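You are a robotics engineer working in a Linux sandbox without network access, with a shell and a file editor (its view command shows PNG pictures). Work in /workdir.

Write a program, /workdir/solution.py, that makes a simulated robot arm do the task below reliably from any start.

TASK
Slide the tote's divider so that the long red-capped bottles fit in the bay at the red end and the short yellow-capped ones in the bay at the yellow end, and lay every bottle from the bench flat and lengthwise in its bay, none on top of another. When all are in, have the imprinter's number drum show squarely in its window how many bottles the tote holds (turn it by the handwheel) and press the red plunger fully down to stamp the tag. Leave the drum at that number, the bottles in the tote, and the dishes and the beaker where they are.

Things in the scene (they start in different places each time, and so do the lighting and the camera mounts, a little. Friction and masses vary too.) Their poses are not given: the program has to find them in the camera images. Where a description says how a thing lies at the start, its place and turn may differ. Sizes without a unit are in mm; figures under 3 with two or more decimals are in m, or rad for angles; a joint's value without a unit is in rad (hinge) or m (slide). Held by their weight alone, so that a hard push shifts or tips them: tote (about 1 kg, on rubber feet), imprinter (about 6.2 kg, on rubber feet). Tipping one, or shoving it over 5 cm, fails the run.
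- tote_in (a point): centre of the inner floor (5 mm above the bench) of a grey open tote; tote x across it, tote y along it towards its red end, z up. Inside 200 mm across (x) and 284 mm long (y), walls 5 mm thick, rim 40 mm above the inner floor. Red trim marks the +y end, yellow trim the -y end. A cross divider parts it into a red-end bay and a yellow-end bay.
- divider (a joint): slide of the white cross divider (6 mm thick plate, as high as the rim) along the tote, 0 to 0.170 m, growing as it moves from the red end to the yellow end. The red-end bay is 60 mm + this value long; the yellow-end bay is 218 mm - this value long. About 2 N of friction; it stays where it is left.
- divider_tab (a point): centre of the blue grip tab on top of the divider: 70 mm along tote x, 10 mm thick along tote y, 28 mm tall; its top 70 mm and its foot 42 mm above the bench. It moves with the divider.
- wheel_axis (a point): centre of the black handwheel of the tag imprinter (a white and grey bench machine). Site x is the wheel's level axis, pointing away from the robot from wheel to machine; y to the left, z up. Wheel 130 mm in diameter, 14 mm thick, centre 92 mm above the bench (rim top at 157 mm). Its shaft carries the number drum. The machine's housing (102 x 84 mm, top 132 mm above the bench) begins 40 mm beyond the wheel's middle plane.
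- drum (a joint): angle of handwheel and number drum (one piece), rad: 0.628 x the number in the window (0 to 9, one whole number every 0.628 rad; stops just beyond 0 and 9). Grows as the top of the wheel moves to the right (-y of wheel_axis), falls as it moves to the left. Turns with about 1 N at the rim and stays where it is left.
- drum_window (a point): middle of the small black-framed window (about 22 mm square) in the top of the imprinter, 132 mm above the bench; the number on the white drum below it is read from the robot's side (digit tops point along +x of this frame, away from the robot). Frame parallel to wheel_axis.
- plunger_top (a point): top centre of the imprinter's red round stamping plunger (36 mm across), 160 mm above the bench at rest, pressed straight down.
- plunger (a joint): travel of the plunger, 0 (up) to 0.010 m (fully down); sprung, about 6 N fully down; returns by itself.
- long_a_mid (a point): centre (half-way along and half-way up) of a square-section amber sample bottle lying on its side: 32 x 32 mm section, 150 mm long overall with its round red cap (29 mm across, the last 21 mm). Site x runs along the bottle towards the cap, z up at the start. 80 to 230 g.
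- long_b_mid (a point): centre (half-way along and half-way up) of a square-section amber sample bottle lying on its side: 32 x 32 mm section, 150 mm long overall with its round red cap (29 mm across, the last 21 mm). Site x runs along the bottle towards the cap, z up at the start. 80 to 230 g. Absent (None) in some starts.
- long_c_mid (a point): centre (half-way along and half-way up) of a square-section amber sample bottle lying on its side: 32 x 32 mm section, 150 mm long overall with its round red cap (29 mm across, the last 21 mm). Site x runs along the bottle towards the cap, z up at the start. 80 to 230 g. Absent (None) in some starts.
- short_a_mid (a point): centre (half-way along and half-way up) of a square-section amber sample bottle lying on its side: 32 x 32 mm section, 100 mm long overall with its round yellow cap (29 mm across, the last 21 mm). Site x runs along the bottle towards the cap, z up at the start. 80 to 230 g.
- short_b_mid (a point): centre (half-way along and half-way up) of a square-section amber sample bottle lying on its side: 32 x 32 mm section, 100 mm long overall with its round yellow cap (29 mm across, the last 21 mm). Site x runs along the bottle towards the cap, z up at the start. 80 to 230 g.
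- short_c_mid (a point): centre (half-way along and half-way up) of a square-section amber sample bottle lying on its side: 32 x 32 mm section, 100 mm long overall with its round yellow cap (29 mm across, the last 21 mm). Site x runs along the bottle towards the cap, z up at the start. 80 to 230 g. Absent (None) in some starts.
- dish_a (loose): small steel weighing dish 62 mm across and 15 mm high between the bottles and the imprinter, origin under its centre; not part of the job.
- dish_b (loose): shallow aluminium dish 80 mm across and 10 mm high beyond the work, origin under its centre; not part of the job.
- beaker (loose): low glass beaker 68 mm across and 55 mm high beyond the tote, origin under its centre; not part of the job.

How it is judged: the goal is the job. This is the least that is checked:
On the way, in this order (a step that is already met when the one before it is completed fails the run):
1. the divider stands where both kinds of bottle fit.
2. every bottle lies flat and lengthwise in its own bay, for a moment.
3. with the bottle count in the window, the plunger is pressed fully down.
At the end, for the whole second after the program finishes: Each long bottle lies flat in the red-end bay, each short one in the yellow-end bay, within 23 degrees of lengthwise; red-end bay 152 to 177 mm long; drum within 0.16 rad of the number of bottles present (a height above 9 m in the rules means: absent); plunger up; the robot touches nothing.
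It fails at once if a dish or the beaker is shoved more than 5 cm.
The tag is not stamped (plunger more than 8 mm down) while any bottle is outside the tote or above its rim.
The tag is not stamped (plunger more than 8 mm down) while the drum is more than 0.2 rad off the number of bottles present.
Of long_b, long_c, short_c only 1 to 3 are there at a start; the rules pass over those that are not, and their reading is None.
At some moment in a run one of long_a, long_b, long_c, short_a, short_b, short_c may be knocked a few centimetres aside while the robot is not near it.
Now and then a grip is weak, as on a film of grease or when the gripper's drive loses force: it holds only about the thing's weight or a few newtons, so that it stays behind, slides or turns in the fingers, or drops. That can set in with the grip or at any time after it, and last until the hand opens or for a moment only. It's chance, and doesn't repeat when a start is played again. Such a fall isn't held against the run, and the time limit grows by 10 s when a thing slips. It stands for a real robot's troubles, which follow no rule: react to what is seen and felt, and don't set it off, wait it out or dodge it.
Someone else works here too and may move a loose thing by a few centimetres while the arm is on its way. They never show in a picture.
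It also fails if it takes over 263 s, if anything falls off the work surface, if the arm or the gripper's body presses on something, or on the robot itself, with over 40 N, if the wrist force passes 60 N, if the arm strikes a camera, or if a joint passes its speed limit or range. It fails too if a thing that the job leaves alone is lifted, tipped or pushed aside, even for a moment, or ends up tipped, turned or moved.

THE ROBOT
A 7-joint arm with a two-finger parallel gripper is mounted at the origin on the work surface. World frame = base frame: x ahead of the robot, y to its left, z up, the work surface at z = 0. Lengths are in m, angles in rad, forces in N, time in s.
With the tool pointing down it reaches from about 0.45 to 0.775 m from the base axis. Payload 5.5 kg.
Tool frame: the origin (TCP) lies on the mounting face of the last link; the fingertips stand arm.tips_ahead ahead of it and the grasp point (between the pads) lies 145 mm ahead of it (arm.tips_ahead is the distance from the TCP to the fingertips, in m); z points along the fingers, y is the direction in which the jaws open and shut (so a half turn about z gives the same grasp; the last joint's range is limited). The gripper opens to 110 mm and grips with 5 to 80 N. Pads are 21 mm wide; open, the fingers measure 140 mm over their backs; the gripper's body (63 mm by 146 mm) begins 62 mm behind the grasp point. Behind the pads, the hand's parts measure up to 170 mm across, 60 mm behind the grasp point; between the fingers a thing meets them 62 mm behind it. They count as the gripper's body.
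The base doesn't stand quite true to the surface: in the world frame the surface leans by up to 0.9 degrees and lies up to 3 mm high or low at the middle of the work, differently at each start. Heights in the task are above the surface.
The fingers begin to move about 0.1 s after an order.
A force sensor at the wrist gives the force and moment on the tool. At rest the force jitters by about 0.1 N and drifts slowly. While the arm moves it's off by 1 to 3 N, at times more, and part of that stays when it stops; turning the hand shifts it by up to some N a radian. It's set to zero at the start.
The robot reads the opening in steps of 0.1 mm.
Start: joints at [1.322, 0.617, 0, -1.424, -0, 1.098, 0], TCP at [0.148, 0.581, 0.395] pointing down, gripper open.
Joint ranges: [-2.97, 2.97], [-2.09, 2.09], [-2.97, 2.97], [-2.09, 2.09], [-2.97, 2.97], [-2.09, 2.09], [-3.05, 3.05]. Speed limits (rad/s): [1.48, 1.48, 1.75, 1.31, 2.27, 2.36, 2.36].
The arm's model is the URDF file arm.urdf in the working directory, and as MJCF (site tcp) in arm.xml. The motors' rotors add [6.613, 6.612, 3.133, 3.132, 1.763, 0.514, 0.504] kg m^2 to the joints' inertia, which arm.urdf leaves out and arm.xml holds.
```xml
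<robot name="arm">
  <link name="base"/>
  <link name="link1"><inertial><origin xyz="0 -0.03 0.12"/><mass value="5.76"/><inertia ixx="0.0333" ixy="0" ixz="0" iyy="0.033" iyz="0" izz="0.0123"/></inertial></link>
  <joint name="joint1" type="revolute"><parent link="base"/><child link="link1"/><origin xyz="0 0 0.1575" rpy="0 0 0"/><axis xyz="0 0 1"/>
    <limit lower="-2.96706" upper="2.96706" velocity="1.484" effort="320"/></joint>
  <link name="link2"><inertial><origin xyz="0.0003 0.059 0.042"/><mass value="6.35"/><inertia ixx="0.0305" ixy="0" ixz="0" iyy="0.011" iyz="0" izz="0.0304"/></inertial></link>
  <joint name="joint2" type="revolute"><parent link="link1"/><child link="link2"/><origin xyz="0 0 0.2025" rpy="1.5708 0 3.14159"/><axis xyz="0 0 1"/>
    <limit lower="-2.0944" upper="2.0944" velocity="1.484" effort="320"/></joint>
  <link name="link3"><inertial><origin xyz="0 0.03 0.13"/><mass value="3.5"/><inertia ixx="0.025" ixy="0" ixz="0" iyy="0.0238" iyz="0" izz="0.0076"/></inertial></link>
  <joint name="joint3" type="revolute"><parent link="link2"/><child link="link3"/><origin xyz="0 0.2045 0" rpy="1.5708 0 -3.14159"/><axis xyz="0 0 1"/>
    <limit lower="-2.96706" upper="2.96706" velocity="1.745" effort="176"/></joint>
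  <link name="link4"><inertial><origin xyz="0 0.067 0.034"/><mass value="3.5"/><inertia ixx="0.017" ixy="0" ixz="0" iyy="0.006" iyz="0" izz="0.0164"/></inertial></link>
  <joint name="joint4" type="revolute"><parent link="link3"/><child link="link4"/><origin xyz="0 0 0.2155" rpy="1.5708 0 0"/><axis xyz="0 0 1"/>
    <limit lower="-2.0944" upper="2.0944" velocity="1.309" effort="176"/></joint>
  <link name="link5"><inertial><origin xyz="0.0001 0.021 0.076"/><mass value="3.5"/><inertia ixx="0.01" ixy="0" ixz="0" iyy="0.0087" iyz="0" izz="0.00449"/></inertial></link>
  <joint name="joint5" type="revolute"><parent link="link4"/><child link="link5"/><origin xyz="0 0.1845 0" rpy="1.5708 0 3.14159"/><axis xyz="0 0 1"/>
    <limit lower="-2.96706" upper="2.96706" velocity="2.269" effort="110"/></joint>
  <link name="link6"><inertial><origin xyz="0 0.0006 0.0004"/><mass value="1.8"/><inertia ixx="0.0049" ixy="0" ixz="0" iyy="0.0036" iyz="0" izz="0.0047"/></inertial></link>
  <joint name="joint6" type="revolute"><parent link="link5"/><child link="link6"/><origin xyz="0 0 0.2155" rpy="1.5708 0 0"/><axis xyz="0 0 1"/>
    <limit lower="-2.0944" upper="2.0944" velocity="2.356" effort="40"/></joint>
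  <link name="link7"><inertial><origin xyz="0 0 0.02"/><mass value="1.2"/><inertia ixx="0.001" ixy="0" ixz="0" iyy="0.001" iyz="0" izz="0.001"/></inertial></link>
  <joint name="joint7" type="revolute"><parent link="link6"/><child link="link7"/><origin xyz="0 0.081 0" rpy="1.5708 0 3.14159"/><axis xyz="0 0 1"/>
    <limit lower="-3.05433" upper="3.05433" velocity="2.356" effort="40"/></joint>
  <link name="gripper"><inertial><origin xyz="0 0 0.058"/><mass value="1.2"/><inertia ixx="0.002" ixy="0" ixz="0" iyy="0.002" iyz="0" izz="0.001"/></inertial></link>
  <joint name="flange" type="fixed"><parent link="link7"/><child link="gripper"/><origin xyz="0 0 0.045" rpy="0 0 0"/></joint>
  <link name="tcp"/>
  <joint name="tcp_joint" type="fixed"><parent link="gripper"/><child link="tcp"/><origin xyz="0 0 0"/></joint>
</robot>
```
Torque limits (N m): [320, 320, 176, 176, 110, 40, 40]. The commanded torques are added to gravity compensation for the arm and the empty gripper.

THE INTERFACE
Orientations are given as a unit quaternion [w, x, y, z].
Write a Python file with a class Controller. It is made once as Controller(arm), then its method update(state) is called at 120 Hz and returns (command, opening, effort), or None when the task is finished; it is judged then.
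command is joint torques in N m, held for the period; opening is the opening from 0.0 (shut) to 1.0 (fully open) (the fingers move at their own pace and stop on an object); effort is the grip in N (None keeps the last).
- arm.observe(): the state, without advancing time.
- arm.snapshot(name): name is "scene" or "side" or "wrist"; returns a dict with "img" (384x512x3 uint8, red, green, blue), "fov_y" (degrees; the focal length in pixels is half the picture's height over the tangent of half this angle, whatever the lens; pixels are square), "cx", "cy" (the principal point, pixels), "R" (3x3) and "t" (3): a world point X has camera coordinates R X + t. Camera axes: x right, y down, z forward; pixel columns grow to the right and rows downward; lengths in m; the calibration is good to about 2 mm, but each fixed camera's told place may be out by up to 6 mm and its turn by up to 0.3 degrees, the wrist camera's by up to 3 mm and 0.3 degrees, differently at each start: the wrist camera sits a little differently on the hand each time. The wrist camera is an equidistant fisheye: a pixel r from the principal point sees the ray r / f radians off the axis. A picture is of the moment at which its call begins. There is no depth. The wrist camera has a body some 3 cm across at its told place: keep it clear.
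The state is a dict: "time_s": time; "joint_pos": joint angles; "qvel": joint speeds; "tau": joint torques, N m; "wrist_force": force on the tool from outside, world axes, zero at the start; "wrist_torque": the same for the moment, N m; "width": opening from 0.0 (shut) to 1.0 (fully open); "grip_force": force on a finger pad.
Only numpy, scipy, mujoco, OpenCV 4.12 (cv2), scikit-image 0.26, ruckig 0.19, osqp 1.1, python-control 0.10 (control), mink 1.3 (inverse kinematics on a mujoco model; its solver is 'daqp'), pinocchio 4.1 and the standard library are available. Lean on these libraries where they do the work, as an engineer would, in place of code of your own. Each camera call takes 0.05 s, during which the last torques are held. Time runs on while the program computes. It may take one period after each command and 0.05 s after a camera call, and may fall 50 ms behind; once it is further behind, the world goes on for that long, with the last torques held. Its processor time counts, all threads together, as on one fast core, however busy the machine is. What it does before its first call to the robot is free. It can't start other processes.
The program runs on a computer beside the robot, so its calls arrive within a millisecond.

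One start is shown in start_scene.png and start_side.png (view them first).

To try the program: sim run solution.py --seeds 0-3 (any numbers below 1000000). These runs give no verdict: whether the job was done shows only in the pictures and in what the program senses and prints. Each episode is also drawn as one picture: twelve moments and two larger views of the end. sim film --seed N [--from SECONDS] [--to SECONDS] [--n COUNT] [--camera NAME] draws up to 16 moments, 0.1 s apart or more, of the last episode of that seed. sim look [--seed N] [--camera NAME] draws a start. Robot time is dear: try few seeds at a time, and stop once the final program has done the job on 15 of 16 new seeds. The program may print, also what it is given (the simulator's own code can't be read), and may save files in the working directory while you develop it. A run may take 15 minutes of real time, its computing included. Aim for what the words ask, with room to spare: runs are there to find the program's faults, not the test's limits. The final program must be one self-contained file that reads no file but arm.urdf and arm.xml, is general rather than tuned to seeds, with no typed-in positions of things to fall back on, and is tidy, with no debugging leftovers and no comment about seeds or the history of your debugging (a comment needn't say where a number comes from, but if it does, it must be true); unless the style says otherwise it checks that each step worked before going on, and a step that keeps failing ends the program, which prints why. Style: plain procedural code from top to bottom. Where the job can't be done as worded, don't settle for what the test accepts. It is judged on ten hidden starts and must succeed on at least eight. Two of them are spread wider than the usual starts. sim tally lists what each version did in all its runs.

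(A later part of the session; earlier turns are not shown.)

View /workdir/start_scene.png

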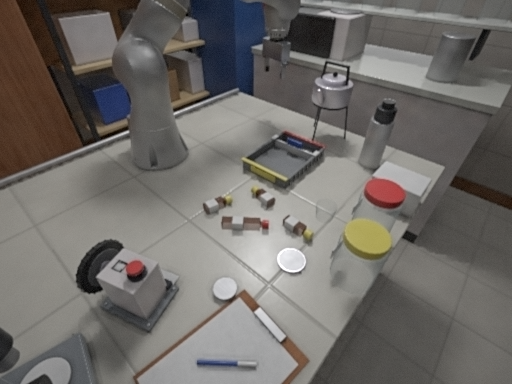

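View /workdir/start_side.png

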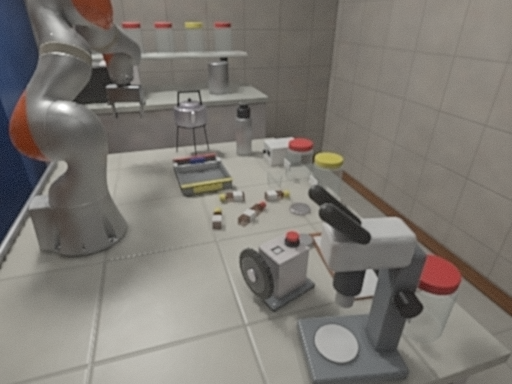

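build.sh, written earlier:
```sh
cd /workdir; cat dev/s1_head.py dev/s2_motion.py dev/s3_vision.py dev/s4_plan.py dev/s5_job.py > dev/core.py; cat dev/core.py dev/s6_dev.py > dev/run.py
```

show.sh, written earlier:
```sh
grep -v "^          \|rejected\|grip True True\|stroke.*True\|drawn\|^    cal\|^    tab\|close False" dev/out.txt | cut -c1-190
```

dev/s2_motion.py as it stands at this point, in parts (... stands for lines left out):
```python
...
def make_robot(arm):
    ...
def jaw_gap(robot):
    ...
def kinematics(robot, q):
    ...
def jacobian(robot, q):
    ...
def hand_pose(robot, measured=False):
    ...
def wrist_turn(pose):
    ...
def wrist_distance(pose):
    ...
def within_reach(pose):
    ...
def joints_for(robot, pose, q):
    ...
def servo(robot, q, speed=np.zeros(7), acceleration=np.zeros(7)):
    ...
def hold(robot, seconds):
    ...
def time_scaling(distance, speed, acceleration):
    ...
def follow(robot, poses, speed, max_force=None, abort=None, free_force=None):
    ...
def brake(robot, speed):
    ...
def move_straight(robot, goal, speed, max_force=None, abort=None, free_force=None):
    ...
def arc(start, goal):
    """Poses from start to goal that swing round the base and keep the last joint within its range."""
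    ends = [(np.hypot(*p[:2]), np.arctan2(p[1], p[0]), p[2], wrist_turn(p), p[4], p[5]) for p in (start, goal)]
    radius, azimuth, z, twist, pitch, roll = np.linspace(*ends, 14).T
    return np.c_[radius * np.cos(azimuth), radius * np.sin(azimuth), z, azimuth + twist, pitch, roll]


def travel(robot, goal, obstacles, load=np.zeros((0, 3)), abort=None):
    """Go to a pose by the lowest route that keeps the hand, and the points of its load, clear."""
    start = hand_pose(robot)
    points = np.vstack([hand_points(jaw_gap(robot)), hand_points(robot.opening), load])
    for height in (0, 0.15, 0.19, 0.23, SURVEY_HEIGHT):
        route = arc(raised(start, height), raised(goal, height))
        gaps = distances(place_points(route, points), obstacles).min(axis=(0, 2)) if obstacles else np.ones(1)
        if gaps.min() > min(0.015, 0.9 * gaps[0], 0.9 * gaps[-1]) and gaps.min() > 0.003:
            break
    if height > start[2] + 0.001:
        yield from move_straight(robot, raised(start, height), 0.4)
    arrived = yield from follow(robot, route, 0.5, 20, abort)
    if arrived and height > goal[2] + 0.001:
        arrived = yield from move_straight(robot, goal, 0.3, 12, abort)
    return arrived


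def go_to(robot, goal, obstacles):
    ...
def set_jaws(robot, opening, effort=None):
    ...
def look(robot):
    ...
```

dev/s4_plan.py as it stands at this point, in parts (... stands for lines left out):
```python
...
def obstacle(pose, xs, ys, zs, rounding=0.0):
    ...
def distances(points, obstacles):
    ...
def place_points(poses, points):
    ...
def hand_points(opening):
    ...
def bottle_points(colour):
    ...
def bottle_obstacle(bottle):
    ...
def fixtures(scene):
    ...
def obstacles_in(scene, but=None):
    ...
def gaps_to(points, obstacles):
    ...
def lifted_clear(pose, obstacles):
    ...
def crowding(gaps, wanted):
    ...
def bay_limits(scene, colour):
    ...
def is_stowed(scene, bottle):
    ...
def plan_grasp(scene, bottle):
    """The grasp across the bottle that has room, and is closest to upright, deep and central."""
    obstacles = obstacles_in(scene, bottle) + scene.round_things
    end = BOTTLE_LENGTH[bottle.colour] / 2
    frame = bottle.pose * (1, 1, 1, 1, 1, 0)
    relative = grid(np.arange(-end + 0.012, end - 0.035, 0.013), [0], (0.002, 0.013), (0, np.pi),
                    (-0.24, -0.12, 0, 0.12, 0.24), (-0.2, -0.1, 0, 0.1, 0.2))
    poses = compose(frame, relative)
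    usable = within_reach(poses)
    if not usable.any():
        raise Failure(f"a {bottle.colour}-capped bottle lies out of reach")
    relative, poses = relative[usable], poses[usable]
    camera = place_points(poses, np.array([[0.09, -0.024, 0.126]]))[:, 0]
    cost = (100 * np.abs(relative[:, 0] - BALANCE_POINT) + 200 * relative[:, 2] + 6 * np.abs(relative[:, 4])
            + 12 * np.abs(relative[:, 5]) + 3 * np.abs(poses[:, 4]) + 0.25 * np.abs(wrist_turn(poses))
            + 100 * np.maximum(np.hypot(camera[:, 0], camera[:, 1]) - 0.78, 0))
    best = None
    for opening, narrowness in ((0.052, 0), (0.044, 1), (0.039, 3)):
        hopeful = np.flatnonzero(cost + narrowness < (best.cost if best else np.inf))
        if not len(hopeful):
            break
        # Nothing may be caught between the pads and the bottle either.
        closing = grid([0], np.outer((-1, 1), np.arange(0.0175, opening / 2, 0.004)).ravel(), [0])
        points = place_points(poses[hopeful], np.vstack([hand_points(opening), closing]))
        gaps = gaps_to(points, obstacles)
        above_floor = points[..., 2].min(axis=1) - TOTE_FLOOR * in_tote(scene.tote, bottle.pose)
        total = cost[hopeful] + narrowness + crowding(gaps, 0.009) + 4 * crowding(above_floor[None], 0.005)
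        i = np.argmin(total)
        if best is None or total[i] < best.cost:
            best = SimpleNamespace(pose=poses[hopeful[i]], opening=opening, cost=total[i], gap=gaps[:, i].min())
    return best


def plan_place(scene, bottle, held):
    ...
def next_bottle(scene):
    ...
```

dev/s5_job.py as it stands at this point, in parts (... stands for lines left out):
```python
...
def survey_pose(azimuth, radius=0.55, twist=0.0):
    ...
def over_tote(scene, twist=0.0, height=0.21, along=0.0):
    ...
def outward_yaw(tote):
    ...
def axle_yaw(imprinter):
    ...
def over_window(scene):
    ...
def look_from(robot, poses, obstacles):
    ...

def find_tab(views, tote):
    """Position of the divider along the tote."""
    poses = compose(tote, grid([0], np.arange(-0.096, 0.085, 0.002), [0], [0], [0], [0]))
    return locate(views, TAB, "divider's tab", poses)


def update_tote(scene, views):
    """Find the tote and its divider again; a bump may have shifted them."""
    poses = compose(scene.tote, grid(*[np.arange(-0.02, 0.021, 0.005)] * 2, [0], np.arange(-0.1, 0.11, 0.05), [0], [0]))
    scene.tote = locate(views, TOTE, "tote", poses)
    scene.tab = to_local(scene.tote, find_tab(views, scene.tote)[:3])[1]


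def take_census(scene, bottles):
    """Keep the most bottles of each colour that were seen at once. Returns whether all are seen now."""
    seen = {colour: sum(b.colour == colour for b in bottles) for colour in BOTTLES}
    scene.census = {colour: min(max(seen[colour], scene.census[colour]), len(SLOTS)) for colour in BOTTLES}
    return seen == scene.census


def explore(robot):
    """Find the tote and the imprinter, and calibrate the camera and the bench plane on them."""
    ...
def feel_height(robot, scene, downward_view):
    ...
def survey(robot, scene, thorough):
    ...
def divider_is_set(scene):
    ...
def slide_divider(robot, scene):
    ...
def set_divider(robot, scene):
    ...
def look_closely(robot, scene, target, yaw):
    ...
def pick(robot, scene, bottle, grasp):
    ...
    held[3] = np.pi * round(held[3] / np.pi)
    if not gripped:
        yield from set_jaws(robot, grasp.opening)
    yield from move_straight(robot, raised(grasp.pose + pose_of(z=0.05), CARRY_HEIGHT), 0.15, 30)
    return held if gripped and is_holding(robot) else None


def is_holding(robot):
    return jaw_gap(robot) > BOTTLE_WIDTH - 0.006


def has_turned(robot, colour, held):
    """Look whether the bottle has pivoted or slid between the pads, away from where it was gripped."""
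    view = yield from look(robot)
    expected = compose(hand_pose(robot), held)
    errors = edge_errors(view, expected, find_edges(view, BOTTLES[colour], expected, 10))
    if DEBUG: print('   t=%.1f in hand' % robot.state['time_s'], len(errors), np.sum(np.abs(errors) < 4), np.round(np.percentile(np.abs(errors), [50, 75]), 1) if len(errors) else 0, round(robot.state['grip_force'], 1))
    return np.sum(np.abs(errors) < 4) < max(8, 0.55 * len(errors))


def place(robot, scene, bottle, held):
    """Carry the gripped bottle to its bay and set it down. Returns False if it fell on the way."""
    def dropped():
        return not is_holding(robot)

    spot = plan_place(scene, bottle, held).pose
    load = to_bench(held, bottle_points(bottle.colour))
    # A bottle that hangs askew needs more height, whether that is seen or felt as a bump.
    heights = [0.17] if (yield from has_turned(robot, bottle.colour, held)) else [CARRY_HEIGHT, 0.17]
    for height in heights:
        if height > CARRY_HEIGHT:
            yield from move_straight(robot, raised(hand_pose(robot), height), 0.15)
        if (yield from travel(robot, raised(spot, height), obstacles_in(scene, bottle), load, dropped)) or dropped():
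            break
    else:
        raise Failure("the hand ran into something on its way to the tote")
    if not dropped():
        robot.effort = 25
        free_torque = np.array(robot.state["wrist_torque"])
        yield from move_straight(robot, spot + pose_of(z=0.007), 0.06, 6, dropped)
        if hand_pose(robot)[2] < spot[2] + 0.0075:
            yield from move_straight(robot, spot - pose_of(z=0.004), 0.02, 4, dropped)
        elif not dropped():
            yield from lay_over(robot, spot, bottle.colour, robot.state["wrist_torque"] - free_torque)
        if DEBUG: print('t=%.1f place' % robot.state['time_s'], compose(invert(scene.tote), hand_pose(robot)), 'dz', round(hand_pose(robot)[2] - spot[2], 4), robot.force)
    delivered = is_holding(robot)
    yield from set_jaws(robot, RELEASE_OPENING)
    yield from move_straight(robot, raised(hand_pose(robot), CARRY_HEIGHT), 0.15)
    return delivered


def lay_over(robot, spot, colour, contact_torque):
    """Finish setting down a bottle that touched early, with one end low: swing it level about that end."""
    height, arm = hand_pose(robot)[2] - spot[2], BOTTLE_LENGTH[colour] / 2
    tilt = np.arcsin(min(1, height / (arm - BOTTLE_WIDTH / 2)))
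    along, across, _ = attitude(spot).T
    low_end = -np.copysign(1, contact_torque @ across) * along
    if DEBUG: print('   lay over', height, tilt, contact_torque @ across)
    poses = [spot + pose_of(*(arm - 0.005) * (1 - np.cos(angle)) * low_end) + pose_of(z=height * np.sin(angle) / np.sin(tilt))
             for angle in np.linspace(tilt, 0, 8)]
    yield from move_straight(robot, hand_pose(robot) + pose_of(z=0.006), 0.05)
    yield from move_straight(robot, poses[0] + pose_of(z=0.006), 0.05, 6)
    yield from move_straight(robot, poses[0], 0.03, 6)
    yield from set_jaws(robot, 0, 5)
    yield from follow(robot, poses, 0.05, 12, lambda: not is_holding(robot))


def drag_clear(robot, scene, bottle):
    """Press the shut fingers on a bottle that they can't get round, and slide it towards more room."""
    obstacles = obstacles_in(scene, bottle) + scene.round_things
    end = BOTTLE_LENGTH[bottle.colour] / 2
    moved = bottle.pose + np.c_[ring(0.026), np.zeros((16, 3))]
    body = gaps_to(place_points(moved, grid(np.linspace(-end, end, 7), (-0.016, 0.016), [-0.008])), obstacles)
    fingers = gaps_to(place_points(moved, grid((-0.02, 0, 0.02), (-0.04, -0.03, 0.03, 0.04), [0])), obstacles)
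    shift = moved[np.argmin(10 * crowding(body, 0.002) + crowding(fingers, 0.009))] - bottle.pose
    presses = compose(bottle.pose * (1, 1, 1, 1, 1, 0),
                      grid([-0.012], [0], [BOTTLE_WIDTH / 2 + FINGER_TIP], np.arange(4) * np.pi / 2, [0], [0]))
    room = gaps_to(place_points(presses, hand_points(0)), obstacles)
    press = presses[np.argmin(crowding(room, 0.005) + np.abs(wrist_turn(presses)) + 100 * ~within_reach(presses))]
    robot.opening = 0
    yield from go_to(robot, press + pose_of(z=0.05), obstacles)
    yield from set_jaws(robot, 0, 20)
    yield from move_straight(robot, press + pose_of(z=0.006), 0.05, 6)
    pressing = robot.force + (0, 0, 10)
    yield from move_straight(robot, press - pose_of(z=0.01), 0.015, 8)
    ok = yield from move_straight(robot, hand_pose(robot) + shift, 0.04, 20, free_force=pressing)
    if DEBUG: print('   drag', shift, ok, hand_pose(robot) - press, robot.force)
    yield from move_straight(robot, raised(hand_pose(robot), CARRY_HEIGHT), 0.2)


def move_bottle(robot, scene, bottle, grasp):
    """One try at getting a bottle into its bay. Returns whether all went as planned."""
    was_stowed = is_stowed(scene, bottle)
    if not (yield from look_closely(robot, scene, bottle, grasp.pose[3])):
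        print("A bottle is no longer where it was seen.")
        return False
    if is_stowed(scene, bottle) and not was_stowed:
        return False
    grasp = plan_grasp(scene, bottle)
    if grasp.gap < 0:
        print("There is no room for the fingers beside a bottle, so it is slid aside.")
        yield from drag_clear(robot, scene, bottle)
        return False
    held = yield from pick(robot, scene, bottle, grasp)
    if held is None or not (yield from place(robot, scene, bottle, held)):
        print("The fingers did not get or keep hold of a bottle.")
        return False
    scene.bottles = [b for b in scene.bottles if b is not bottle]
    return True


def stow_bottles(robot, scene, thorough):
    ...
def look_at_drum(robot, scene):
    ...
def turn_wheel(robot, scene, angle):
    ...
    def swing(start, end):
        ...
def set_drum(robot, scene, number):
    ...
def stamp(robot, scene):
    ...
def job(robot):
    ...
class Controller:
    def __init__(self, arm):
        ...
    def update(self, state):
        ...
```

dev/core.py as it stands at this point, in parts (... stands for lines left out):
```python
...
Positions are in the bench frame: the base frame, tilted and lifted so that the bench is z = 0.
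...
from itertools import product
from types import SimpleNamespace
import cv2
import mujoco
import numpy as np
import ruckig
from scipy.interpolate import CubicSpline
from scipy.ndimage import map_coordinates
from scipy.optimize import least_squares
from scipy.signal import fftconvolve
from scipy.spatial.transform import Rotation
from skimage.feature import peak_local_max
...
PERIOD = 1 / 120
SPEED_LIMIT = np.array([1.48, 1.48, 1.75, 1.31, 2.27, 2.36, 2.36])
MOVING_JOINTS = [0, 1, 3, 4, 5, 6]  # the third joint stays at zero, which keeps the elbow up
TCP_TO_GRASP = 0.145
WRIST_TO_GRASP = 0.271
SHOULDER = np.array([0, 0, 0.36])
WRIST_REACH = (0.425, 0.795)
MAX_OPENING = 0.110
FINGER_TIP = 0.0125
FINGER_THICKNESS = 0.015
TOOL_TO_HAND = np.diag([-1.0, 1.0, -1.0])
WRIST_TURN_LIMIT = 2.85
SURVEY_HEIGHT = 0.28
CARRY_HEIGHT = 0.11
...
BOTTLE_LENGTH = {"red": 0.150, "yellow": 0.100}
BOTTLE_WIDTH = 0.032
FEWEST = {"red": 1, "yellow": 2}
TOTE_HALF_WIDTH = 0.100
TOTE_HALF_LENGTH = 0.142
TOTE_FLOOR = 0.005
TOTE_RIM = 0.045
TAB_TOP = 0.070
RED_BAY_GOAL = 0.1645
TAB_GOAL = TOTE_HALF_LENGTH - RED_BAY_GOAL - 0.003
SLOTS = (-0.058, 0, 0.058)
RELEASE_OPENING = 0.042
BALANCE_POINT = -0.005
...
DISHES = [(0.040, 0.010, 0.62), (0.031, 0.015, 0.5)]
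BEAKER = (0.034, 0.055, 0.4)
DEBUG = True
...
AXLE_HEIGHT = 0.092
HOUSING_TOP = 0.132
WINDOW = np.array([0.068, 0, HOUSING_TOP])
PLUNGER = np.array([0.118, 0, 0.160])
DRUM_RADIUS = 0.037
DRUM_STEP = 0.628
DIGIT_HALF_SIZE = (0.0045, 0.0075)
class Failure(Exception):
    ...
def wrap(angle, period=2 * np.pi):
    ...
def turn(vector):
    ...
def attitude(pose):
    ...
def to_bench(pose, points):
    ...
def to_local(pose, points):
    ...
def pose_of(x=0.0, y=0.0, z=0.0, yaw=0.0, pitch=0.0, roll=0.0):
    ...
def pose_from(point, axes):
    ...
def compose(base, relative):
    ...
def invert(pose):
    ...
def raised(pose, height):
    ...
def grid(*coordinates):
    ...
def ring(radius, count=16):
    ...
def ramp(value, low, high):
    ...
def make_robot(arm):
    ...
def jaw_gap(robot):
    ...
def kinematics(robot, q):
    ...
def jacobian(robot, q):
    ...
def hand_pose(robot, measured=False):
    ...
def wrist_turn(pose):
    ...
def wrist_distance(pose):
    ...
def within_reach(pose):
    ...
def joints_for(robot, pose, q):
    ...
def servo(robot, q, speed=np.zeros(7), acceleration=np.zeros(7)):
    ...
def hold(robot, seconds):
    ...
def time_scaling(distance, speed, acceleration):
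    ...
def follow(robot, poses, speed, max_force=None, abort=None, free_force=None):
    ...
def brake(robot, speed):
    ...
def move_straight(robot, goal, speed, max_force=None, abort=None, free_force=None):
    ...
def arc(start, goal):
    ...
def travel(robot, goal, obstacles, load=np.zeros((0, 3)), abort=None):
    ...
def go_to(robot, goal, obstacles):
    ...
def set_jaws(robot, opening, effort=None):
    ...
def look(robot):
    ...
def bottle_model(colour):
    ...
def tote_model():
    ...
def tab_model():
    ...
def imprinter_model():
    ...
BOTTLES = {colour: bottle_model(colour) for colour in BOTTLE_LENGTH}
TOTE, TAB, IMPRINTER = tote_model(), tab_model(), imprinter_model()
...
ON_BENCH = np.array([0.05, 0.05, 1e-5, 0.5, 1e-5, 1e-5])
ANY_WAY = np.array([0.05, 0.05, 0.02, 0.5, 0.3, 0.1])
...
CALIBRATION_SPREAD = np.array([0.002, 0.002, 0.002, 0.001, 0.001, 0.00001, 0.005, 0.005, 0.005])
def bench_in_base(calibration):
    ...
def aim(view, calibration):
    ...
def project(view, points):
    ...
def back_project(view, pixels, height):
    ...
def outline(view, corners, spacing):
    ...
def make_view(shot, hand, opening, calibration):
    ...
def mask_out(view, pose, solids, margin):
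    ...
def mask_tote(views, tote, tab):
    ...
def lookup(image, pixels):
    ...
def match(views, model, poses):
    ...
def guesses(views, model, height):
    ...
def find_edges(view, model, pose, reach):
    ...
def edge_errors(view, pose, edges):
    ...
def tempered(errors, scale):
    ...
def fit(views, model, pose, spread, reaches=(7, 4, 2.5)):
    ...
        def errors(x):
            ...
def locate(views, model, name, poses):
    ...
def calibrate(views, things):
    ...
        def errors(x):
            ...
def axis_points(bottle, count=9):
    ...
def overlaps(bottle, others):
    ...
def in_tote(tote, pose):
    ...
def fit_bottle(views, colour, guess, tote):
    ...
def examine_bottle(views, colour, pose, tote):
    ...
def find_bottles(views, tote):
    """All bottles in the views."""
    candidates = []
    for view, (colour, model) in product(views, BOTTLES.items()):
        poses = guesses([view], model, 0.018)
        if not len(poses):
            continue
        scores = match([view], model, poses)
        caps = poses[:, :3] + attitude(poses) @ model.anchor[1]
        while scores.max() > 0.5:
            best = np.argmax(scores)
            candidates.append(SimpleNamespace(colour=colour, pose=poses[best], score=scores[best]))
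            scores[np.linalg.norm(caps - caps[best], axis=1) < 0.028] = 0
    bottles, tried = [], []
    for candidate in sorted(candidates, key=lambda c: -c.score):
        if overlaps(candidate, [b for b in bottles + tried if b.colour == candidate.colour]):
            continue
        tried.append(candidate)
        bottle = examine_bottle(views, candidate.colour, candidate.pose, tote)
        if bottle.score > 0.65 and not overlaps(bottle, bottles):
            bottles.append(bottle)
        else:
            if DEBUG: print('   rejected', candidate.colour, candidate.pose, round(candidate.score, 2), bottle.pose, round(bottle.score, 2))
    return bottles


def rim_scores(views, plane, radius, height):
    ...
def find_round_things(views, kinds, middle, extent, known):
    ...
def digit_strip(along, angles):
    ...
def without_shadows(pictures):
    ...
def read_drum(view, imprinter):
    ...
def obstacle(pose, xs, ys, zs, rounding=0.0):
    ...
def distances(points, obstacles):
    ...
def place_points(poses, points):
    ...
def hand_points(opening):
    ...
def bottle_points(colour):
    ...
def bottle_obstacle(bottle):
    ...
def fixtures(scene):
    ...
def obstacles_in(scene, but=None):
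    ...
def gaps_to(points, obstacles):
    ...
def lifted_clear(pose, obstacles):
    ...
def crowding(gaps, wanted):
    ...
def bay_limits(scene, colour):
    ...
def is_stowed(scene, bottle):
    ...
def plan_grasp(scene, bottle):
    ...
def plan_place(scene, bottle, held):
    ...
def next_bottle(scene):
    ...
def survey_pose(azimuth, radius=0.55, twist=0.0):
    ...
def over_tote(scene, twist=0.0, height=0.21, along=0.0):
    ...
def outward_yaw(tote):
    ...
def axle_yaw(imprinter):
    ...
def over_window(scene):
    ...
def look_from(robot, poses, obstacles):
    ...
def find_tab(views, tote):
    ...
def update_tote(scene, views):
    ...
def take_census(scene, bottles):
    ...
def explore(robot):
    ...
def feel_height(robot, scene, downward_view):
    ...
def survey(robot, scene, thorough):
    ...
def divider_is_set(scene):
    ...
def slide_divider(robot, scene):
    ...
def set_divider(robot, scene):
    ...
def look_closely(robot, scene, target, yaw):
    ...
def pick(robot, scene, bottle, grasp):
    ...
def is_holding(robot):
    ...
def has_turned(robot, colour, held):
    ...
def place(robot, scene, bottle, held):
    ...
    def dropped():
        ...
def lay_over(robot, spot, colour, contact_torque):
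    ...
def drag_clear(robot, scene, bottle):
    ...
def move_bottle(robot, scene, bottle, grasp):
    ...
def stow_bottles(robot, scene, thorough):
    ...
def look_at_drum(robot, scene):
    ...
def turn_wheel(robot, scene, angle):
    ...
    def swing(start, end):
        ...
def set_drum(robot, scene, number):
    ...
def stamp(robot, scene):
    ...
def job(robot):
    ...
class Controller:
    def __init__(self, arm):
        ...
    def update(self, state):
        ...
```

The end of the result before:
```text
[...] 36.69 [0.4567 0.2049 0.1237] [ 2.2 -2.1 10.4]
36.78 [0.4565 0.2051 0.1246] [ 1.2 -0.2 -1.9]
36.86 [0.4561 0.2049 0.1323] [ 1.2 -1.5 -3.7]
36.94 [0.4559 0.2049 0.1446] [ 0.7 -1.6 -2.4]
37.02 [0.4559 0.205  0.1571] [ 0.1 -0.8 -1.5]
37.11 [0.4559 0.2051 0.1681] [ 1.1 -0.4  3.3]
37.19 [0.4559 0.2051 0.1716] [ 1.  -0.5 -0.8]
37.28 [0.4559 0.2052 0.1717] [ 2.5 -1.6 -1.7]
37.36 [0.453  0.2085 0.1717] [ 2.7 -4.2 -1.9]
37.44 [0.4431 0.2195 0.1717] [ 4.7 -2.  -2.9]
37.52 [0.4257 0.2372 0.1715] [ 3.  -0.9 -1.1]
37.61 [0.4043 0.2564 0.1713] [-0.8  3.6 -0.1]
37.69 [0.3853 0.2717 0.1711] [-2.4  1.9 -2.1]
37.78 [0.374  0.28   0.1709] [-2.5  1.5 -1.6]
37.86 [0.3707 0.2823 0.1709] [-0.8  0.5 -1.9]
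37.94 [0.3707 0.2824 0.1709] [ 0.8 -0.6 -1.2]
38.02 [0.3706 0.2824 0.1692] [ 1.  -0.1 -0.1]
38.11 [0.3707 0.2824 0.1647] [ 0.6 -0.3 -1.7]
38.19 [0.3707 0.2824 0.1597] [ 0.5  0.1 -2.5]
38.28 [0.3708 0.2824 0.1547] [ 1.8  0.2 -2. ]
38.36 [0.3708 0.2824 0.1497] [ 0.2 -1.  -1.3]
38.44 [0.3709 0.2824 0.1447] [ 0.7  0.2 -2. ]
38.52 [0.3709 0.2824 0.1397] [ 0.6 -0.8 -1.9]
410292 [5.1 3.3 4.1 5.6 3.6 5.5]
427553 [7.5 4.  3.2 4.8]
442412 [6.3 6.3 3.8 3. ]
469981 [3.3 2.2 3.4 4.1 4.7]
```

```bash
cd /workdir; python - <<'E'
exec(open('dev/ed.py').read())
s=open('dev/s2_motion.py').read()
s=sub(s,"def travel(robot, goal, obstacles, load=np.zeros((0, 3)), abort=None):","def travel(robot, goal, obstacles, speed=0.5, max_force=20, abort=None, load=np.zeros((0, 3))):")
s=sub(s,"follow(robot, route, 0.5, 20, abort)","follow(robot, route, speed, max_force, abort)")
s=sub(s,"move_straight(robot, goal, 0.3, 12, abort)","move_straight(robot, goal, 0.2, 12, abort)")
s=sub(s,"raised(start, height), 0.4)","raised(start, height), 0.3)")
open('dev/s2_motion.py','w').write(s)

s=open('dev/s4_plan.py').read()
s=sub(s,'''    relative = grid(np.arange(-end + 0.012, end - 0.035, 0.013), [0], (0.002, 0.013), (0, np.pi),
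                    (-0.24, -0.12, 0, 0.12, 0.24), (-0.2, -0.1, 0, 0.1, 0.2))''','''    along = BALANCE_POINT + np.arange(-4, 5) * 0.012
    relative = grid(along[(along > -end + 0.01) & (along < end - 0.035)], [0], (0.002, 0.013), (0, np.pi),
                    (-0.4, -0.25, -0.12, 0, 0.12, 0.25, 0.4), (-0.3, -0.2, -0.1, 0, 0.1, 0.2, 0.3))''')
s=sub(s,"(100 * np.abs(relative[:, 0] - BALANCE_POINT)","(130 * np.abs(relative[:, 0] - BALANCE_POINT)")
open('dev/s4_plan.py','w').write(s)

s=open('dev/s5_job.py').read()
s=between(s,"def pick(","def drag_clear",'''def is_holding(robot):
    return jaw_gap(robot) > BOTTLE_WIDTH - 0.006


def edges_in_hand(robot, colour, held):
    """How many edge points of the gripped bottle are seen where its pose in the hand puts them."""
    view = yield from look(robot)
    expected = compose(hand_pose(robot), held)
    errors = edge_errors(view, expected, find_edges(view, BOTTLES[colour], expected, 8))
    return np.sum(np.abs(errors) < 2.5)


def pick(robot, scene, bottle, grasp):
    """Grip the bottle and lift it.

    Returns its pose in the hand as gripped and whether it has turned since, or None if it stayed behind.
    """
    if DEBUG: print('t=%.1f pick' % robot.state['time_s'], bottle.colour, bottle.pose, 'rel', compose(invert(bottle.pose * (1, 1, 1, 1, 1, 0)), grasp.pose), grasp.opening, round(grasp.gap, 4), round(grasp.cost, 1), len(scene.round_things))
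    robot.opening = grasp.opening
    yield from go_to(robot, compose(grasp.pose, pose_of(z=0.05)), obstacles_in(scene))
    yield from set_jaws(robot, grasp.opening)
    yield from move_straight(robot, grasp.pose, 0.05, 6)
    hand = hand_pose(robot)
    lifted = raised(hand + pose_of(z=0.05), CARRY_HEIGHT)
    if hand[2] > grasp.pose[2] + 0.006 or abs((yield from set_jaws(robot, 0, 45)) - BOTTLE_WIDTH) > 0.004:
        if DEBUG: print('   no grip', hand - grasp.pose, jaw_gap(robot))
        yield from set_jaws(robot, grasp.opening)
        yield from move_straight(robot, lifted, 0.1)
        return None
    # The pads centre the bottle and square it up.
    held = compose(invert(hand), bottle.pose) * (1, 0, 1, 1, 1, 0)
    held[3] = np.pi * round(held[3] / np.pi)
    before = yield from edges_in_hand(robot, bottle.colour, held)
    yield from move_straight(robot, lifted, 0.15, 30)
    after = yield from edges_in_hand(robot, bottle.colour, held)
    if DEBUG: print('   in hand', before, after, round(robot.state['grip_force'], 1))
    return (held, after < max(5, 0.55 * before)) if is_holding(robot) else None


def place(robot, scene, bottle, held, askew):
    """Carry the gripped bottle to its bay and set it down. Returns False if it fell on the way."""
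    def dropped():
        return not is_holding(robot)

    spot = plan_place(scene, bottle, held).pose
    obstacles, load = obstacles_in(scene, bottle), to_bench(held, bottle_points(bottle.colour))
    # A bottle that hangs askew needs more height, whether that was seen or is felt as a bump.
    if askew or not (yield from travel(robot, raised(spot, CARRY_HEIGHT), obstacles, 0.4, 9, dropped, load)):
        if not dropped():
            print("A bottle may have turned in the fingers, so it is carried higher.")
            yield from move_straight(robot, raised(hand_pose(robot), 0.19), 0.15)
            if not (yield from travel(robot, raised(spot, 0.19), obstacles, 0.3, 15, dropped, load)) and not dropped():
                raise Failure("the hand ran into something on its way to the tote")
    if not dropped():
        robot.effort = 25
        free_torque = np.array(robot.state["wrist_torque"])
        yield from move_straight(robot, spot + pose_of(z=0.007), 0.06, 6, dropped)
        if hand_pose(robot)[2] < spot[2] + 0.0075:
            yield from move_straight(robot, spot - pose_of(z=0.004), 0.02, 4, dropped)
        elif not dropped():
            lever = BOTTLE_LENGTH[bottle.colour] / 2 + abs(held[0])
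            yield from lay_over(robot, spot, lever, robot.state["wrist_torque"] - free_torque)
        if DEBUG: print('t=%.1f place' % robot.state['time_s'], compose(invert(scene.tote), hand_pose(robot)), 'dz', round(hand_pose(robot)[2] - spot[2], 4), robot.force)
    delivered = is_holding(robot)
    yield from set_jaws(robot, RELEASE_OPENING)
    yield from move_straight(robot, raised(hand_pose(robot), CARRY_HEIGHT), 0.15)
    return delivered


def lay_over(robot, spot, lever, contact_torque):
    """Finish setting down a bottle that touched early with one end: swing it level about that end."""
    height = hand_pose(robot)[2] - spot[2]
    tilt = np.arcsin(min(1, height / (lever - BOTTLE_WIDTH / 2)))
    along, across, _ = attitude(spot).T
    low_end = -np.copysign(1, contact_torque @ across) * along
    if DEBUG: print('   lay over', height, tilt, contact_torque @ across)
    poses = [spot + pose_of(*(lever - 0.012) * (1 - np.cos(angle)) * low_end)
             + pose_of(z=height * np.sin(angle) / np.sin(tilt)) for angle in np.linspace(tilt, 0, 8)]
    yield from move_straight(robot, hand_pose(robot) + pose_of(z=0.006), 0.05)
    yield from move_straight(robot, poses[0] + pose_of(z=0.006), 0.05, 5)
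    yield from move_straight(robot, poses[0], 0.03, 5)
    yield from set_jaws(robot, 0, 5)
    yield from follow(robot, poses, 0.05, 12, lambda: not is_holding(robot))


''')
s=sub(s,'''    held = yield from pick(robot, scene, bottle, grasp)
    if held is None or not (yield from place(robot, scene, bottle, held)):''','''    grip = yield from pick(robot, scene, bottle, grasp)
    if grip is None or not (yield from place(robot, scene, bottle, *grip)):''')
s=between(s,"def update_tote","def take_census",'''def update_tote(scene, views):
    """Find the tote and its divider again; a bump may have shifted them."""
    shifts, turns = np.arange(-0.048, 0.049, 0.006), np.arange(-0.3, 0.31, 0.05)
    scene.tote = locate(views, TOTE, "tote", compose(scene.tote, grid(shifts, shifts, [0], turns, [0], [0])))
    try:
        scene.tab = to_local(scene.tote, find_tab(views, scene.tote)[:3])[1]
    except Failure:
        print("The divider's tab is hidden, perhaps by a fallen bottle.")


''')
open('dev/s5_job.py','w').write(s)
E
cat >> dev/build.sh <<'E'
grep -v "^DEBUG = " dev/core.py | python -c "
import sys,re
out=[];skip=None
for l in sys.stdin:
    ind=len(l)-len(l.lstrip())
    if skip is not None and l.strip() and ind>skip: continue
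    skip=None
    if l.lstrip().startswith('if DEBUG'): skip=ind; continue
    out.append(l)
s=''.join(out); s=s.replace('            bottles.append(bottle)\n        else:\n','            bottles.append(bottle)\n'); sys.stdout.write(s)" > solution.py
E
sh dev/build.sh; sim run dev/run.py --seeds 23-30 > dev/out.txt; sh dev/show.sh | grep -v "close True\|survey\|pick\|touch\| place \| drum" | awk '/in hand/{printf "%s/%s ",$3,$4;next}{print}'
```

```bash
cd /workdir; cat solution.py | head -560 | tail -n +1 | cut -c1-200 | sed -n 1,330p
```

```text
seed 23: ran (134.77 s, 6.05 s of it while the program computed)
  peaks (forces smoothed over 0.04 s; joint_speed as a share of its limit): {'wrist_N': 16.68, 'joint_speed': 0.72}; upsets: ['long_a was moved 27 mm at 2.7 s', 'short_a knocked at 33.8 s']
  printed:
    key 427374
42/43 35/39 35/32 13/18 23/25     t=128.7 stamp True 0.010886548596581114 [-1.0445  2.2981 16.5823]
    Done: 5 bottles stowed and the tag stamped.
seed 24: ran (164.77 s, 8.23 s of it while the program computed)
  peaks (forces smoothed over 0.04 s; joint_speed as a share of its limit): {'wrist_N': 15.41, 'joint_speed': 0.7}; upsets: ['long_a was moved 35 mm at 8.2 s', 'long_c knocked at 32.7 s']
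  printed:
    key 425976
36/0     The fingers did not get or keep hold of a bottle.
36/43 39/42 33/33 15/17 18/21 22/25     t=158.7 stamp True 0.011934948745622759 [-1.3194  2.1061 15.3855]
    Done: 6 bottles stowed and the tag stamped.
seed 25: ran (144.57 s, 7.52 s of it while the program computed)
  peaks (forces smoothed over 0.04 s; joint_speed as a share of its limit): {'wrist_N': 14.91, 'joint_speed': 0.7}
  printed:
    key 379864
35/34 38/40 35/39 25/20 25/22 15/18     t=138.6 stamp True 0.011671602025753819 [-1.0806  1.6947 15.0717]
    Done: 6 bottles stowed and the tag stamped.
seed 26: ran (141.19 s, 6.44 s of it while the program computed)
  peaks (forces smoothed over 0.04 s; joint_speed as a share of its limit): {'wrist_N': 14.59, 'joint_speed': 0.72}; upsets: ['long_a knocked at 52.8 s']
  printed:
    key 400177
35/35 35/35 32/40 30/30 20/21     t=135.1 stamp True 0.011214622023772436 [-0.4502  1.7233 14.1378]
    Done: 5 bottles stowed and the tag stamped.
seed 27: ran (125.82 s, 4.96 s of it while the program computed)
  peaks (forces smoothed over 0.04 s; joint_speed as a share of its limit): {'wrist_N': 14.01, 'joint_speed': 0.7}; upsets: ['long_a was moved 32 mm at 3.2 s']
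  printed:
    key 384596
31/32 35/35 15/21 23/22     t=120.1 stamp True 0.011446615622873052 [-1.5586  1.1914 13.718 ]
    Done: 4 bottles stowed and the tag stamped.
seed 28: ran (181.46 s, 9.6 s of it while the program computed)
  peaks (forces smoothed over 0.04 s; joint_speed as a share of its limit): {'wrist_N': 15.44, 'joint_speed': 0.74}; upsets: ['short_a knocked at 29.0 s']
  printed:
    key 403716
35/35 37/0     The fingers did not get or keep hold of a bottle.
37/41 35/35 22/22 24/22 25/25     t=174.9 stamp True 0.01154018483254074 [-1.1939  2.1182 15.4304]
    Done: 6 bottles stowed and the tag stamped.
seed 29: ran (128.68 s, 6.16 s of it while the program computed)
  peaks (forces smoothed over 0.04 s; joint_speed as a share of its limit): {'wrist_N': 15.01, 'joint_speed': 0.7}; upsets: ['short_a knocked at 22.1 s']
  printed:
    key 421189
35/35 42/44 20/28 25/23 25/25     t=122.9 stamp True 0.011277645157563798 [-1.1716  1.5754 14.8092]
    Done: 5 bottles stowed and the tag stamped.
seed 30: ran (114.62 s, 4.5 s of it while the program computed)
  peaks (forces smoothed over 0.04 s; joint_speed as a share of its limit): {'wrist_N': 13.18, 'joint_speed': 0.7}
  printed:
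    key 411763
39/39 37/39 25/25 22/24     t=108.7 stamp True 0.011729751647184594 [-0.4163  1.6676 13.1843]
    Done: 4 bottles stowed and the tag stamped.
8 run
```

```text
"""Sort the sample bottles into the tote, set the count on the imprinter and stamp the tag.

The job is one generator, job(), that yields a joint torque per control period.  Everything is
located with the wrist camera, by fitting the outlines of simple solid models to the pictures.
Positions are in the bench frame: the base frame, tilted and lifted so that the bench is z = 0.
A pose is (x, y, z, yaw, pitch, roll).  Units are m, rad, N and s.
"""
from itertools import product
from types import SimpleNamespace

import cv2
import mujoco
import numpy as np
import ruckig
from scipy.interpolate import CubicSpline
from scipy.ndimage import map_coordinates
from scipy.optimize import least_squares
from scipy.signal import fftconvolve
from scipy.spatial.transform import Rotation
from skimage.feature import peak_local_max

cv2.setNumThreads(1)

# Arm and hand. The hand frame is at the grasp point, with x towards the camera's side, y along the
# jaws' travel and z up the wrist, so a hand that points down has no pitch or roll.
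PERIOD = 1 / 120
SPEED_LIMIT = np.array([1.48, 1.48, 1.75, 1.31, 2.27, 2.36, 2.36])
MOVING_JOINTS = [0, 1, 3, 4, 5, 6]  # the third joint stays at zero, which keeps the elbow up
TCP_TO_GRASP = 0.145
WRIST_TO_GRASP = 0.271
SHOULDER = np.array([0, 0, 0.36])
WRIST_REACH = (0.425, 0.795)
MAX_OPENING = 0.110
FINGER_TIP = 0.0125
FINGER_THICKNESS = 0.015
TOOL_TO_HAND = np.diag([-1.0, 1.0, -1.0])
WRIST_TURN_LIMIT = 2.85
SURVEY_HEIGHT = 0.28
CARRY_HEIGHT = 0.11

# Bottles and tote. The tote's origin is on the bench, under the middle of its floor.
BOTTLE_LENGTH = {"red": 0.150, "yellow": 0.100}
BOTTLE_WIDTH = 0.032
FEWEST = {"red": 1, "yellow": 2}
TOTE_HALF_WIDTH = 0.100
TOTE_HALF_LENGTH = 0.142
TOTE_FLOOR = 0.005
TOTE_RIM = 0.045
TAB_TOP = 0.070
RED_BAY_GOAL = 0.1645
TAB_GOAL = TOTE_HALF_LENGTH - RED_BAY_GOAL - 0.003
SLOTS = (-0.058, 0, 0.058)
RELEASE_OPENING = 0.042
BALANCE_POINT = -0.005

# The two dishes and the beaker: radius, height, and the rim score above which one counts as seen.
DISHES = [(0.040, 0.010, 0.62), (0.031, 0.015, 0.5)]
BEAKER = (0.034, 0.055, 0.4)

# Imprinter. Its origin is on the bench, under the centre of the handwheel.
AXLE_HEIGHT = 0.092
HOUSING_TOP = 0.132
WINDOW = np.array([0.068, 0, HOUSING_TOP])
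PLUNGER = np.array([0.118, 0, 0.160])
DRUM_RADIUS = 0.037
DRUM_STEP = 0.628
DIGIT_HALF_SIZE = (0.0045, 0.0075)


class Failure(Exception):
    """A step that cannot be completed."""


# ---------------------------------------------------------------- geometry

def wrap(angle, period=2 * np.pi):
    return (angle + period / 2) % period - period / 2


def turn(vector):
    return Rotation.from_rotvec(vector).as_matrix()


def attitude(pose):
    """Rotation matrix of one pose, or of each in an array of poses."""
    return Rotation.from_euler("ZYX", pose[..., 3:]).as_matrix()


def to_bench(pose, points):
    return np.asarray(points) @ attitude(pose).T + pose[:3]


def to_local(pose, points):
    return (np.asarray(points) - pose[:3]) @ attitude(pose)


def pose_of(x=0.0, y=0.0, z=0.0, yaw=0.0, pitch=0.0, roll=0.0):
    return np.array([x, y, z, yaw, pitch, roll], float)


def pose_from(point, axes):
    return np.concatenate([point, Rotation.from_matrix(axes).as_euler("ZYX")], axis=-1)


def compose(base, relative):
    """The pose (or poses) that `relative`, given in the frame of `base`, has outside it."""
    axes = attitude(base)
    return pose_from(base[..., :3] + (axes @ relative[..., :3, None])[..., 0], axes @ attitude(relative))


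def invert(pose):
    axes = attitude(pose).T
    return pose_from(-axes @ pose[:3], axes)


def raised(pose, height):
    """The same pose, lifted to this height if it is lower."""
    return np.r_[pose[:2], max(pose[2], height), pose[3:]]


def grid(*coordinates):
    """All combinations of the given coordinates; with two each of x, y and z, the corners of a box."""
    return np.array(list(product(*coordinates)), float)


def ring(radius, count=16):
    angle = np.arange(count) * 2 * np.pi / count
    return radius * np.c_[np.cos(angle), np.sin(angle), 0 * angle]


def ramp(value, low, high):
    return np.clip((value - low) / (high - low), 0, 1)


# ---------------------------------------------------------------- moving the arm

def make_robot(arm):
    model = mujoco.MjModel.from_xml_path("arm.xml")
    model.opt.gravity[:] = 0  # the robot compensates for gravity itself
    state = arm.observe()
    return SimpleNamespace(arm=arm, model=model, data=mujoco.MjData(model), state=state,
                           q=np.array(state["joint_pos"]), bias=np.zeros(7), force=np.zeros(3),
                           opening=MAX_OPENING, effort=20.0, calibration=np.zeros(9))


def jaw_gap(robot):
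    return robot.state["width"] * MAX_OPENING


def kinematics(robot, q):
    """Grasp point and hand axes in the base frame."""
    robot.data.qpos[:] = q
    mujoco.mj_kinematics(robot.model, robot.data)
    axes = robot.data.site_xmat[0].reshape(3, 3)
    return robot.data.site_xpos[0] + TCP_TO_GRASP * axes[:, 2], axes @ TOOL_TO_HAND


def jacobian(robot, q):
    """Velocity and spin of the hand for each of the moving joints."""
    point, _ = kinematics(robot, q)
    mujoco.mj_comPos(robot.model, robot.data)
    result = np.zeros((6, 7))
    mujoco.mj_jac(robot.model, robot.data, result[:3], result[3:], point, robot.model.nbody - 1)
    return result[:, MOVING_JOINTS]


def hand_pose(robot, measured=False):
    """The hand's commanded pose, or the measured one, which differs when it presses on something."""
    point, axes = kinematics(robot, robot.state["joint_pos"] if measured else robot.q)
    lean, lift = bench_in_base(robot.calibration)
    return pose_from((point - lift) @ lean, lean.T @ axes)


def wrist_turn(pose):
    """The hand's yaw away from the radial direction, which is about the angle of the last joint."""
    return wrap(pose[..., 3] - np.arctan2(pose[..., 1], pose[..., 0]))


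def wrist_distance(pose):
    return np.linalg.norm(pose[..., :3] + WRIST_TO_GRASP * attitude(pose)[..., 2] - SHOULDER, axis=-1)


def within_reach(pose):
    distance = wrist_distance(pose)
    return (distance > WRIST_REACH[0]) & (distance < WRIST_REACH[1]) & (np.abs(wrist_turn(pose)) < WRIST_TURN_LIMIT)


def joints_for(robot, pose, q):
    """Inverse kinematics near q. Out of reach, the hand tilts to get there."""
    lean, lift = bench_in_base(robot.calibration)
    point, axes = lean @ pose[:3] + lift, lean @ attitude(pose)
    tangent = np.array([-point[1], point[0], 0]) / np.hypot(*point[:2])
    for _ in range(4):
        distance = np.linalg.norm(point + WRIST_TO_GRASP * axes[:, 2] - SHOULDER)
        shortfall = np.clip(distance, WRIST_REACH[0] - 0.005, WRIST_REACH[1] + 0.005) - distance
        if shortfall:
            axes = turn(tangent * shortfall / WRIST_TO_GRASP) @ axes
    q = q.copy()
    for _ in range(40):
        now, now_axes = kinematics(robot, q)
        error = np.r_[point - now, Rotation.from_matrix(axes @ now_axes.T).as_rotvec()]
        if np.abs(error).max() < 1e-5:
            break
        step = np.linalg.solve(jacobian(robot, q), error)
        q[MOVING_JOINTS] += step * min(1, 0.3 / np.abs(step).max())
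    if np.abs(error).max() > 1e-3 or np.any(np.abs(q) > robot.model.jnt_range[:, 1] - 0.015):
        raise Failure(f"the hand cannot reach the pose {np.round(pose, 3)}")
    return q


def servo(robot, q, speed=np.zeros(7), acceleration=np.zeros(7)):
    """One period of computed-torque control with an integral term for friction and payload."""
    state, data = robot.state, robot.data
    robot.q = q
    data.qpos[:], data.qvel[:] = state["joint_pos"], speed
    mujoco.mj_forward(robot.model, data)
    inertia = np.zeros((7, 7))
    mujoco.mj_fullM(robot.model, data, inertia)
    error = q - state["joint_pos"]
    robot.bias += inertia @ error * 3000 * PERIOD
    yield inertia @ (acceleration + 900 * error + 55 * (speed - state["qvel"])) + data.qfrc_bias + robot.bias
    robot.force += 0.5 * (robot.state["wrist_force"] - robot.force)


def hold(robot, seconds):
    for _ in range(round(seconds / PERIOD)):
        yield from servo(robot, robot.q)


def time_scaling(distance, speed, acceleration):
    """A jerk-limited run from rest to rest along one coordinate."""
    request, trajectory = ruckig.InputParameter(1), ruckig.Trajectory(1)
    request.current_position, request.target_position = [0.0], [distance]
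    request.max_velocity, request.max_acceleration, request.max_jerk = [speed], [acceleration], [9 * acceleration]
    ruckig.Ruckig(1).calculate(request, trajectory)
    return trajectory


def follow(robot, poses, speed, max_force=None, abort=None, free_force=None):
    """Move smoothly through the hand poses at a peak speed (m/s).

    Stops and returns False if the wrist force changes by more than max_force or abort() is true.
    Given free_force, the wrist force without contact, the hand gives way to loads over a few newtons.
    """
    knots = [joints_for(robot, poses[0], robot.q)]
    for pose in poses[1:]:
        knots.append(joints_for(robot, pose, knots[-1]))
    yield from hold(robot, PERIOD)
    drifted = np.abs(robot.q - robot.state["joint_pos"]).max() > 0.001
    knots[0] = np.array(robot.state["joint_pos"]) if drifted else robot.q
    # Each stretch of the path takes as long as its slowest joint, or the hand's speed, demands.
    lengths = np.linalg.norm(np.diff(np.array(poses)[:, :3], axis=0), axis=1)
    turns = np.abs(np.diff(knots, axis=0) / SPEED_LIMIT).max(axis=1)
    times = np.r_[0, np.cumsum(np.maximum(lengths / speed, turns / 0.7) + 1e-4)]
    spline = CubicSpline(times, knots)
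    peak = np.abs(spline(np.linspace(0, times[-1], 50), 1) / SPEED_LIMIT).max()
    timing = time_scaling(times[-1], 0.75 / max(peak, 0.75), min(2.2 / (peak + 1e-6), 1.8 / speed, 12))
    resting_force, give = robot.force.copy(), np.zeros(7)
    for t in np.arange(PERIOD, timing.duration + PERIOD, PERIOD):
        (s,), (ds,), (dds,) = timing.at_time(min(t, timing.duration))
        if free_force is not None:
            load = robot.force - free_force
            velocity = 0.001 * load * ramp(np.linalg.norm(load), 1.5, 5)
            give[MOVING_JOINTS] += np.linalg.solve(jacobian(robot, robot.q), np.r_[velocity, 0, 0, 0]) * PERIOD
        yield from servo(robot, spline(s) + give, spline(s, 1) * ds, spline(s, 1) * dds + spline(s, 2) * ds ** 2)
        if max_force and np.linalg.norm(robot.force - resting_force) > max_force or abort and abort():
            yield from brake(robot, spline(s, 1) * ds)
            return False
    return True


def brake(robot, speed):
    periods = 1 + int(np.abs(speed).max() / (8 * PERIOD))
    q = robot.q
    for left in np.linspace(1, 0, periods + 1)[1:]:
        q = q + speed * left * PERIOD
        yield from servo(robot, q, speed * left, -speed / (periods * PERIOD))
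    yield from hold(robot, 0.05)


def move_straight(robot, goal, speed, max_force=None, abort=None, free_force=None):
    start = hand_pose(robot)
    change = np.r_[goal[:3] - start[:3], wrap(goal[3:] - start[3:])]
    poses = start + np.outer(np.linspace(0, 1, 6), change)
    return (yield from follow(robot, poses, speed, max_force, abort, free_force))


def arc(start, goal):
    """Poses from start to goal that swing round the base and keep the last joint within its range."""
    ends = [(np.hypot(*p[:2]), np.arctan2(p[1], p[0]), p[2], wrist_turn(p), p[4], p[5]) for p in (start, goal)]
    radius, azimuth, z, twist, pitch, roll = np.linspace(*ends, 14).T
    return np.c_[radius * np.cos(azimuth), radius * np.sin(azimuth), z, azimuth + twist, pitch, roll]


def travel(robot, goal, obstacles, speed=0.5, max_force=20, abort=None, load=np.zeros((0, 3))):
    """Go to a pose by the lowest route that keeps the hand, and the points of its load, clear."""
    start = hand_pose(robot)
    points = np.vstack([hand_points(jaw_gap(robot)), hand_points(robot.opening), load])
    for height in (0, 0.15, 0.19, 0.23, SURVEY_HEIGHT):
        route = arc(raised(start, height), raised(goal, height))
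        gaps = distances(place_points(route, points), obstacles).min(axis=(0, 2)) if obstacles else np.ones(1)
        if gaps.min() > min(0.015, 0.9 * gaps[0], 0.9 * gaps[-1]) and gaps.min() > 0.003:
            break
    if height > start[2] + 0.001:
        yield from move_straight(robot, raised(start, height), 0.3)
    arrived = yield from follow(robot, route, speed, max_force, abort)
    if arrived and height > goal[2] + 0.001:
        arrived = yield from move_straight(robot, goal, 0.2, 12, abort)
    return arrived


def go_to(robot, goal, obstacles):
    if not (yield from travel(robot, goal, obstacles)):
        raise Failure(f"the hand ran into something on its way to {np.round(goal[:3], 2)}")


def set_jaws(robot, opening, effort=None):
    """Order the fingers and wait until they have stopped. Returns the gap between them."""
    robot.opening, robot.effort = opening, effort or robot.effort
    yield from hold(robot, 0.2)
    for _ in range(40):
        before = jaw_gap(robot)
        yield from hold(robot, 0.06)
        if abs(jaw_gap(robot) - before) < 0.00025:
            break
    return jaw_gap(robot)


def look(robot):
    """A view from the wrist camera. The arm is left balanced, so that there is time to study it."""
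```

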